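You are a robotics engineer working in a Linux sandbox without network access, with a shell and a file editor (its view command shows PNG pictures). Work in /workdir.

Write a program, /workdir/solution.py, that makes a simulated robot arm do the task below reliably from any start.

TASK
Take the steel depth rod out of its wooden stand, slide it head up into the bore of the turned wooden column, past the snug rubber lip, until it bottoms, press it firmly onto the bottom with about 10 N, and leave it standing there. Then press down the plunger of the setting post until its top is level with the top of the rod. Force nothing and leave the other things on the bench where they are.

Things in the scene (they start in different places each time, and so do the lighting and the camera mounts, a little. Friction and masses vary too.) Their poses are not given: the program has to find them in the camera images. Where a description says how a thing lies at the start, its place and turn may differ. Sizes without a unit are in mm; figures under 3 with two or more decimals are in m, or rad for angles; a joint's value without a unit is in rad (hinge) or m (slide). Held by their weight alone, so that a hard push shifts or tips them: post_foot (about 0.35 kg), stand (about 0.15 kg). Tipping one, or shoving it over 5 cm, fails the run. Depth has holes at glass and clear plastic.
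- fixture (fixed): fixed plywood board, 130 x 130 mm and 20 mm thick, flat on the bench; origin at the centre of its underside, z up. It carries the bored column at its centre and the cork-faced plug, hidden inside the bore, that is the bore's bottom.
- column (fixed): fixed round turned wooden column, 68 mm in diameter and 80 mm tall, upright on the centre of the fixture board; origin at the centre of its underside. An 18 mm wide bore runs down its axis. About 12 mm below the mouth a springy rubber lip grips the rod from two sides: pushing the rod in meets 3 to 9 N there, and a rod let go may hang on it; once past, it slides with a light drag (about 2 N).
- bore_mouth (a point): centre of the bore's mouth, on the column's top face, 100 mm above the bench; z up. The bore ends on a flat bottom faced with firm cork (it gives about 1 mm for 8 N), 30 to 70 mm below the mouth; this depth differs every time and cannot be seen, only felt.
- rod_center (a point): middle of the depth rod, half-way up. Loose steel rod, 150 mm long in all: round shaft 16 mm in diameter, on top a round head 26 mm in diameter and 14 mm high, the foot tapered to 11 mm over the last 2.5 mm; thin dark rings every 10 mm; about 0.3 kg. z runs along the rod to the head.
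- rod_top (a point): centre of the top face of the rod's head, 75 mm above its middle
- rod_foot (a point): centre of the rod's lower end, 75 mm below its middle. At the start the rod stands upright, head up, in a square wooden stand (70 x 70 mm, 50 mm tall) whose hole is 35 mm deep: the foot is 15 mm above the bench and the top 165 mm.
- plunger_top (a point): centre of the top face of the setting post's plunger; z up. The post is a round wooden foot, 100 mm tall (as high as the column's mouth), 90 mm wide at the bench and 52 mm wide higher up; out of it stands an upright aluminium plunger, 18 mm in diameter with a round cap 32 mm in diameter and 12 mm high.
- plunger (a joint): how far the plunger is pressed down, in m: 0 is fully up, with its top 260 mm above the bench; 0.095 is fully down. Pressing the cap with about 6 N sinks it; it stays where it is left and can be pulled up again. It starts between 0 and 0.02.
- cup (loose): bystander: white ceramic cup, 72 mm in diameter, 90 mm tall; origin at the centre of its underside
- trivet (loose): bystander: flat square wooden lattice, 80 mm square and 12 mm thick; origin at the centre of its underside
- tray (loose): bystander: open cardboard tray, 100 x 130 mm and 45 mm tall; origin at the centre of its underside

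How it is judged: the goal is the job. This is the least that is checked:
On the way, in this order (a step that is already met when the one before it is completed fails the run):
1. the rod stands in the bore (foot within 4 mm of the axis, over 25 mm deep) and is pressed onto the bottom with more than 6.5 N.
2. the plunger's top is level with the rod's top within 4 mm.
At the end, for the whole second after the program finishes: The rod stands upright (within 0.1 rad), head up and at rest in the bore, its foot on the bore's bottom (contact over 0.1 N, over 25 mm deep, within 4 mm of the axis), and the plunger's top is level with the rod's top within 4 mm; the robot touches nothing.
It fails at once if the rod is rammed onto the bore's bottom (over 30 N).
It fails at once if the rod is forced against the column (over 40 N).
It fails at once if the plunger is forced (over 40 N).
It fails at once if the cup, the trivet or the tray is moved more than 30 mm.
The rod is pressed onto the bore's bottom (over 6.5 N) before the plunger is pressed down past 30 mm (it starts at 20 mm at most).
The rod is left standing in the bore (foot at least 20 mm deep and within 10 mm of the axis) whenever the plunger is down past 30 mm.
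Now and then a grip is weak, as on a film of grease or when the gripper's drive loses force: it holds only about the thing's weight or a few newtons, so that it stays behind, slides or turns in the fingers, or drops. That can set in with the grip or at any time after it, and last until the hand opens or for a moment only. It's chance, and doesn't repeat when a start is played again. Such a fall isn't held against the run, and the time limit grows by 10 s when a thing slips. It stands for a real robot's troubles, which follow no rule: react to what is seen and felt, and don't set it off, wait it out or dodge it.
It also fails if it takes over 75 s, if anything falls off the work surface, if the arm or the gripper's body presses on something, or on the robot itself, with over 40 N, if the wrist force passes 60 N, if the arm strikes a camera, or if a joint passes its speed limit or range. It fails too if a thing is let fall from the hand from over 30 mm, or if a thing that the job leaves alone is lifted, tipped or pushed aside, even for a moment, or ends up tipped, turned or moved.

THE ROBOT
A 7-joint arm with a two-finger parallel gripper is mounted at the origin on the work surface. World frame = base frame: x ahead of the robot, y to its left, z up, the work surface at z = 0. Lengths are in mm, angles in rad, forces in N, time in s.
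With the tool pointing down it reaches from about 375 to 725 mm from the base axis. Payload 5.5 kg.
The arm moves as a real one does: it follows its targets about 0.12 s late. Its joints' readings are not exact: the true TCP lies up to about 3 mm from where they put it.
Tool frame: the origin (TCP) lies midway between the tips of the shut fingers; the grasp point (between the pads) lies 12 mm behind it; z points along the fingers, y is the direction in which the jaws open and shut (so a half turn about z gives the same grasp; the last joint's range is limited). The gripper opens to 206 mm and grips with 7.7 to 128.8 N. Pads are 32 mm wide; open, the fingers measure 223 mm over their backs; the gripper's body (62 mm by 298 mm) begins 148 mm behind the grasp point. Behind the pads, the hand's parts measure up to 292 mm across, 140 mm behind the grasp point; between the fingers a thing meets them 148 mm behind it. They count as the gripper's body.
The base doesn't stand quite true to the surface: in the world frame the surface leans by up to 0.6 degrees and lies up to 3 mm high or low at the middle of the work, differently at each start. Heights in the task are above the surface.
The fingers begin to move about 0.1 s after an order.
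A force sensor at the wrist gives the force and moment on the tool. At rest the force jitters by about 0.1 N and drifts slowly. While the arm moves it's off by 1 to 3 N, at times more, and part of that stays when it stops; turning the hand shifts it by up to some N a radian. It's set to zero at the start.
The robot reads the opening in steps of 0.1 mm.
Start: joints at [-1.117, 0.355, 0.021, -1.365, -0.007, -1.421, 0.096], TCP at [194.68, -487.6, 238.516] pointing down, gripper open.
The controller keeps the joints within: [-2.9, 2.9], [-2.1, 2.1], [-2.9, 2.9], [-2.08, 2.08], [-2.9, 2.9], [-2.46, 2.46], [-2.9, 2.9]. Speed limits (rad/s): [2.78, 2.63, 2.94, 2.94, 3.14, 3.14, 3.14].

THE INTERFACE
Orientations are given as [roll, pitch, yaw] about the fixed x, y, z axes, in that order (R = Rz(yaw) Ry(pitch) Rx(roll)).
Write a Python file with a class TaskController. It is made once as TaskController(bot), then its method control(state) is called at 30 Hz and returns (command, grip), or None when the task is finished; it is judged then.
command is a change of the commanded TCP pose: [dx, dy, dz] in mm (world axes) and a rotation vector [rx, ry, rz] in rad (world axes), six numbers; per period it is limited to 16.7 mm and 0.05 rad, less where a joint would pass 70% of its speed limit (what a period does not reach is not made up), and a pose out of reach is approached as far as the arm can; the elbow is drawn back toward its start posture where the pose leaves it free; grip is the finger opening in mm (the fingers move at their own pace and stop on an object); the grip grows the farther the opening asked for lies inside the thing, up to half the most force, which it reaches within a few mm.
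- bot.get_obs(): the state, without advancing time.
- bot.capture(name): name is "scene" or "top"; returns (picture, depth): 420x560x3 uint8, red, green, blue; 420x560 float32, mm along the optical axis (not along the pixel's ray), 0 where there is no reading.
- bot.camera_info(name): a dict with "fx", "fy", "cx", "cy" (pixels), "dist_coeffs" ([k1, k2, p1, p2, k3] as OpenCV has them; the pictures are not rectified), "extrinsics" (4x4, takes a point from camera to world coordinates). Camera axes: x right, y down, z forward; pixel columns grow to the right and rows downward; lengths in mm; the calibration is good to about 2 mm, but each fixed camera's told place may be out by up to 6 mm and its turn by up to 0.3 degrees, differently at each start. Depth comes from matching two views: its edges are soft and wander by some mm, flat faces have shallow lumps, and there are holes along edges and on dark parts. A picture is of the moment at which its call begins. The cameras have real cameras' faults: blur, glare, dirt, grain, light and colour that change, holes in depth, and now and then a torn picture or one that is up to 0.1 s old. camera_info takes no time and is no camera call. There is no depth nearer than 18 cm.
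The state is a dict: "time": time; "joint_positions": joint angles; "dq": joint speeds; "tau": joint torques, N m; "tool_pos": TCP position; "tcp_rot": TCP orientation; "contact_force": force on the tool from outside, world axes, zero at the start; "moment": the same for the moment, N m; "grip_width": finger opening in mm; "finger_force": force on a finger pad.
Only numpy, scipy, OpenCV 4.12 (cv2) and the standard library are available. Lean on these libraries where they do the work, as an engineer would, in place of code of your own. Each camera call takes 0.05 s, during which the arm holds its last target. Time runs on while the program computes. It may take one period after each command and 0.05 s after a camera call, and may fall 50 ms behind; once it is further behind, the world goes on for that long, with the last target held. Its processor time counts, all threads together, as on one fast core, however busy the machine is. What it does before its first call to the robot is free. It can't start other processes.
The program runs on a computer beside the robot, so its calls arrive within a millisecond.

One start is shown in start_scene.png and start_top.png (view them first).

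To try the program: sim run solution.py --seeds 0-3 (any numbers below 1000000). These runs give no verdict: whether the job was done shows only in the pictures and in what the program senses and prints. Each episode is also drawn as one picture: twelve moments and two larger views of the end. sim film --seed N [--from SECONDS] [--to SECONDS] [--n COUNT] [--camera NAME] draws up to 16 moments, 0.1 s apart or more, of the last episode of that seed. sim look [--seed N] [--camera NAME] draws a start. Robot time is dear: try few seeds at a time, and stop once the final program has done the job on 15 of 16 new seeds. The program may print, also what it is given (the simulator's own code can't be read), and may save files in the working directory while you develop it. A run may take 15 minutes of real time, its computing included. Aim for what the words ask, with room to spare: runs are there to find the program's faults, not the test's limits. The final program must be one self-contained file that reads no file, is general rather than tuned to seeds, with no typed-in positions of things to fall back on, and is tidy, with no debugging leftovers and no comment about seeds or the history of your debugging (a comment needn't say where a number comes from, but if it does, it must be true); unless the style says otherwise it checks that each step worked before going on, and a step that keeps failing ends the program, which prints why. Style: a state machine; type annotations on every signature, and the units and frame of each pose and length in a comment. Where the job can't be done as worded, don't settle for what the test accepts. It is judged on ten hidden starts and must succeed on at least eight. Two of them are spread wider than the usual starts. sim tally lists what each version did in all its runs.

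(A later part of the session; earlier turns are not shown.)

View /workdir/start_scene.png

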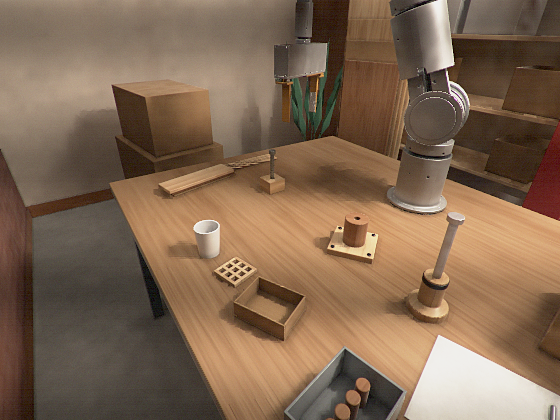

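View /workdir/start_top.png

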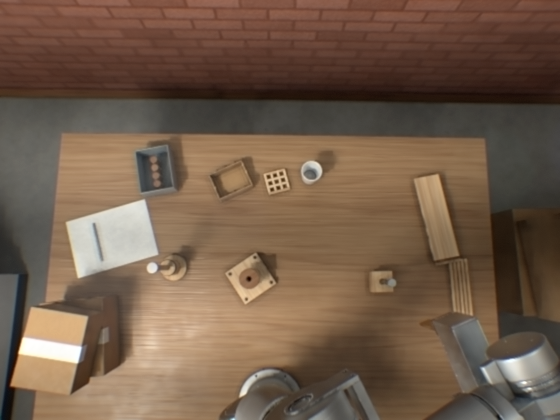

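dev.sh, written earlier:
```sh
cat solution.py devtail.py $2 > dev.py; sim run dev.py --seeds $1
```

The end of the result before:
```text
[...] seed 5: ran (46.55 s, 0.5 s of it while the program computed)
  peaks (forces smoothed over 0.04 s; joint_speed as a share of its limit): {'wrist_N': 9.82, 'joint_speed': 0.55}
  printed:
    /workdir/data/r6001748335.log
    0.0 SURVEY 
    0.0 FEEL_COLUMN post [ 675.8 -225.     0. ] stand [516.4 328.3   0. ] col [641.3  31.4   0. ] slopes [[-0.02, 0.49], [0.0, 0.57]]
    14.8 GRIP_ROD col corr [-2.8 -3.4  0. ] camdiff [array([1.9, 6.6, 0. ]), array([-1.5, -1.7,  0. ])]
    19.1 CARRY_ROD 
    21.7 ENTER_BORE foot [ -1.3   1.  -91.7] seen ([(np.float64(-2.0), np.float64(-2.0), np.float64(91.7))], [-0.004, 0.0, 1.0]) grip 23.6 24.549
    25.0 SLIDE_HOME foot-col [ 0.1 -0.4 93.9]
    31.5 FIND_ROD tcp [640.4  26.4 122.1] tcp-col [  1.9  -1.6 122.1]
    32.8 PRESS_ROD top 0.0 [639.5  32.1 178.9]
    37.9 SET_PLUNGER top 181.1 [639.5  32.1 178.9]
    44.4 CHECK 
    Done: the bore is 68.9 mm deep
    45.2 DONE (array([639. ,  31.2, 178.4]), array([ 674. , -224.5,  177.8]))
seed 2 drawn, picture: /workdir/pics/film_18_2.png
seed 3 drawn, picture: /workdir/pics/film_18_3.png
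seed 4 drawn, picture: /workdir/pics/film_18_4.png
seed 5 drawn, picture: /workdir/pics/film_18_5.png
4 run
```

```bash
cd /workdir; cat > inj.py <<'E'

_Dev=TaskController
class TaskController(_Dev):
    def __init__(s,bot):
        super().__init__(bot); s.fired=False; s.over=False; s.t0=None
        k=len(_os.listdir('/workdir/tick')); 
        while True:
            try: _os.mkdir('/workdir/tick/%d'%k); break
            except FileExistsError: k+=1
        s.mode=MODES[k%len(MODES)]; print('MODE',s.mode)
    def control(s,st):
        r=super().control(st)
        if r is None: return r
        c,g=r; state,delay,op,dur=s.mode
        if s.t0 is None and s.state.name==state: s.t0=st['time']
        if s.t0 is not None and not s.over and st['time']>=s.t0+delay:
            if g>30 or st['time']>s.t0+delay+dur: s.over=True
            else: g=max(g,op)
        return c,g
E
inj(){ rm -rf tick; mkdir tick; (cat inj.py; echo "MODES=$2") > inj_m.py; sh dev.sh $1 inj_m.py; }
declare -f inj > injf.sh
inj 2-5 "[('SLIDE_HOME',0,25.85,99),('SLIDE_HOME',0.2,29,99),('CARRY_ROD',1.4,25.99,99),('CARRY_ROD',2.0,25.99,99)]"
```

```text
seed 2: ran (43.11 s, 0.69 s of it while the program computed)
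  peaks (forces smoothed over 0.04 s; joint_speed as a share of its limit): {'wrist_N': 11.06, 'joint_speed': 0.47}
  printed:
    /workdir/data/r6131180395.log
    MODE ('CARRY_ROD', 1.4, 25.99, 99)
    0.0 SURVEY 
    0.0 FEEL_COLUMN post [ 582.2 -157.6    0. ] stand [643.1 225.    0. ] col [531.   63.5   0. ] slopes [[0.24, 0.79], [0.42, 0.45]]
    14.8 GRIP_ROD col corr [-2.8 -4.2  0. ] camdiff [array([1.7, 1.7, 0. ]), array([1.9, 1.2, 0. ])]
    20.0 CARRY_ROD 
    22.2 ENTER_BORE foot [  -0.6    0.6 -155. ] seen ([(np.float64(-1.0), np.float64(-1.5), np.float64(155.0))], [-0.004, 0.0, 1.0]) grip 0.0 26.019000000000002
    23.2 SLIDE_HOME foot-col [ 0.1 -0.3 93.8]
    29.6 FIND_ROD tcp [529.8  58.4 187.1] tcp-col [  1.6  -0.9 187.1]
    30.8 PRESS_ROD top 0.0 [533.9  65.6 189.1]
    35.0 SET_PLUNGER top 190.5 [533.9  65.6 189.1]
    41.0 CHECK 
    Done: the bore is 59.5 mm deep
    41.8 DONE (array([534.7,  65.5, 189.4]), array([ 582.3, -160. ,  187.6]))
seed 3: ran (45.19 s, 0.53 s of it while the program computed)
  peaks (forces smoothed over 0.04 s; joint_speed as a share of its limit): {'wrist_N': 15.67, 'joint_speed': 0.45}
  printed:
    /workdir/data/r6131340119.log
    MODE ('CARRY_ROD', 2.0, 25.99, 99)
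    0.0 SURVEY 
    0.0 FEEL_COLUMN post [ 523.9 -176.3    0. ] stand [478.2 345.    0. ] col [527.1  54.    0. ] slopes [[0.75, 0.16], [0.6, -0.03]]
    15.4 GRIP_ROD col corr [-2.4 -2.   0. ] camdiff [array([1.4, 2.9, 0. ]), array([ 0.4, -3.2,  0. ])]
    19.9 CARRY_ROD 
    22.4 ENTER_BORE foot [  -0.3    0.3 -129. ] seen ([(np.float64(-0.5), np.float64(1.5), np.float64(129.0))], [0.015, 0.0, 1.0]) grip 0.0 26.019000000000002
    25.4 SLIDE_HOME foot-col [ 0.1 -0.4 93.9]
    27.4 FIND_ROD tcp [526.3  51.5 204.6] tcp-col [  1.7  -0.4 204.6]
    28.5 PRESS_ROD top 0.0 [526.9  58.6 205. ]
    The rod's top was not felt
    32.6 FIND_ROD tcp [524.7  51.5 212. ] tcp-col [  0.1  -0.4 212. ]
    33.7 PRESS_ROD top 0.0 [528.9  60.7 204.1]
    37.9 SET_PLUNGER top 209.0 [528.9  60.7 204.1]
    43.0 CHECK 
    Done: the bore is 41.0 mm deep
    43.9 DONE (array([527.5,  60.6, 205.8]), array([ 521.3, -174.5,  205.7]))
seed 4: ran (44.11 s, 0.49 s of it while the program computed)
  peaks (forces smoothed over 0.04 s; joint_speed as a share of its limit): {'wrist_N': 9.44, 'joint_speed': 0.4}
  printed:
    /workdir/data/r6130993526.log
    MODE ('SLIDE_HOME', 0, 25.85, 99)
    0.0 SURVEY 
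    0.0 FEEL_COLUMN post [632.8 215.1   0. ] stand [ 527.1 -277.7    0. ] col [645.8 -72.7   0. ] slopes [[-0.32, 0.05], [-0.35, -0.1]]
    13.9 GRIP_ROD col corr [ 1.9 -2.9  0. ] camdiff [array([-0.8, -2. ,  0. ]), array([ 0.9, -3.1,  0. ])]
    18.4 CARRY_ROD 
    20.7 ENTER_BORE foot [ -0.3   0.2 -89. ] seen ([(np.float64(-0.5), np.float64(0.0), np.float64(89.0))], [0.004, 0.0, 1.0]) grip 23.6 24.549
    24.1 SLIDE_HOME foot-col [ 0.1 -0.6 93.9]
    31.2 FIND_ROD tcp [648.  -76.1 111.8] tcp-col [  0.3  -0.5 111.8]
    32.6 PRESS_ROD top 0.0 [650.2 -70.9 210.1]
    36.9 SET_PLUNGER top 214.1 [650.2 -70.9 210.1]
    42.0 CHECK 
    Done: the bore is 35.9 mm deep
    42.8 DONE (array([650.3, -73.3, 209.9]), array([639.7, 214.3, 213.9]))
seed 5: ran (47.07 s, 0.55 s of it while the program computed)
  peaks (forces smoothed over 0.04 s; joint_speed as a share of its limit): {'wrist_N': 11.6, 'joint_speed': 0.55}
  printed:
    /workdir/data/r6131144733.log
    MODE ('SLIDE_HOME', 0.2, 29, 99)
    0.0 SURVEY 
    0.0 FEEL_COLUMN post [ 675.8 -225.     0. ] stand [516.3 328.4   0. ] col [641.3  31.5   0. ] slopes [[-0.02, 0.49], [0.05, 0.58]]
    14.8 GRIP_ROD col corr [-2.7 -3.5  0. ] camdiff [array([2. , 6.9, 0. ]), array([-1.3, -1.6,  0. ])]
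    19.2 CARRY_ROD 
    21.8 ENTER_BORE foot [ -1.3   1.  -91.5] seen ([(np.float64(-2.0), np.float64(-2.0), np.float64(91.5))], [-0.004, 0.0, 1.0]) grip 23.6 24.549
    25.1 SLIDE_HOME foot-col [ 0.1 -0.4 93.9]
    32.2 FIND_ROD tcp [640.   26.6 114.3] tcp-col [  1.4  -1.4 114.3]
    33.6 PRESS_ROD top 0.0 [643.3  29.6 180.1]
    38.5 SET_PLUNGER top 181.2 [643.3  29.6 180.1]
    44.9 CHECK 
    Done: the bore is 68.8 mm deep
    45.8 DONE (array([643.2,  30.2, 179. ]), array([ 675.4, -224.6,  176.8]))
seed 2 drawn, picture: /workdir/pics/film_22_2.png
seed 3 drawn, picture: /workdir/pics/film_22_3.png
seed 4 drawn, picture: /workdir/pics/film_22_4.png
seed 5 drawn, picture: /workdir/pics/film_22_5.png
4 run
```

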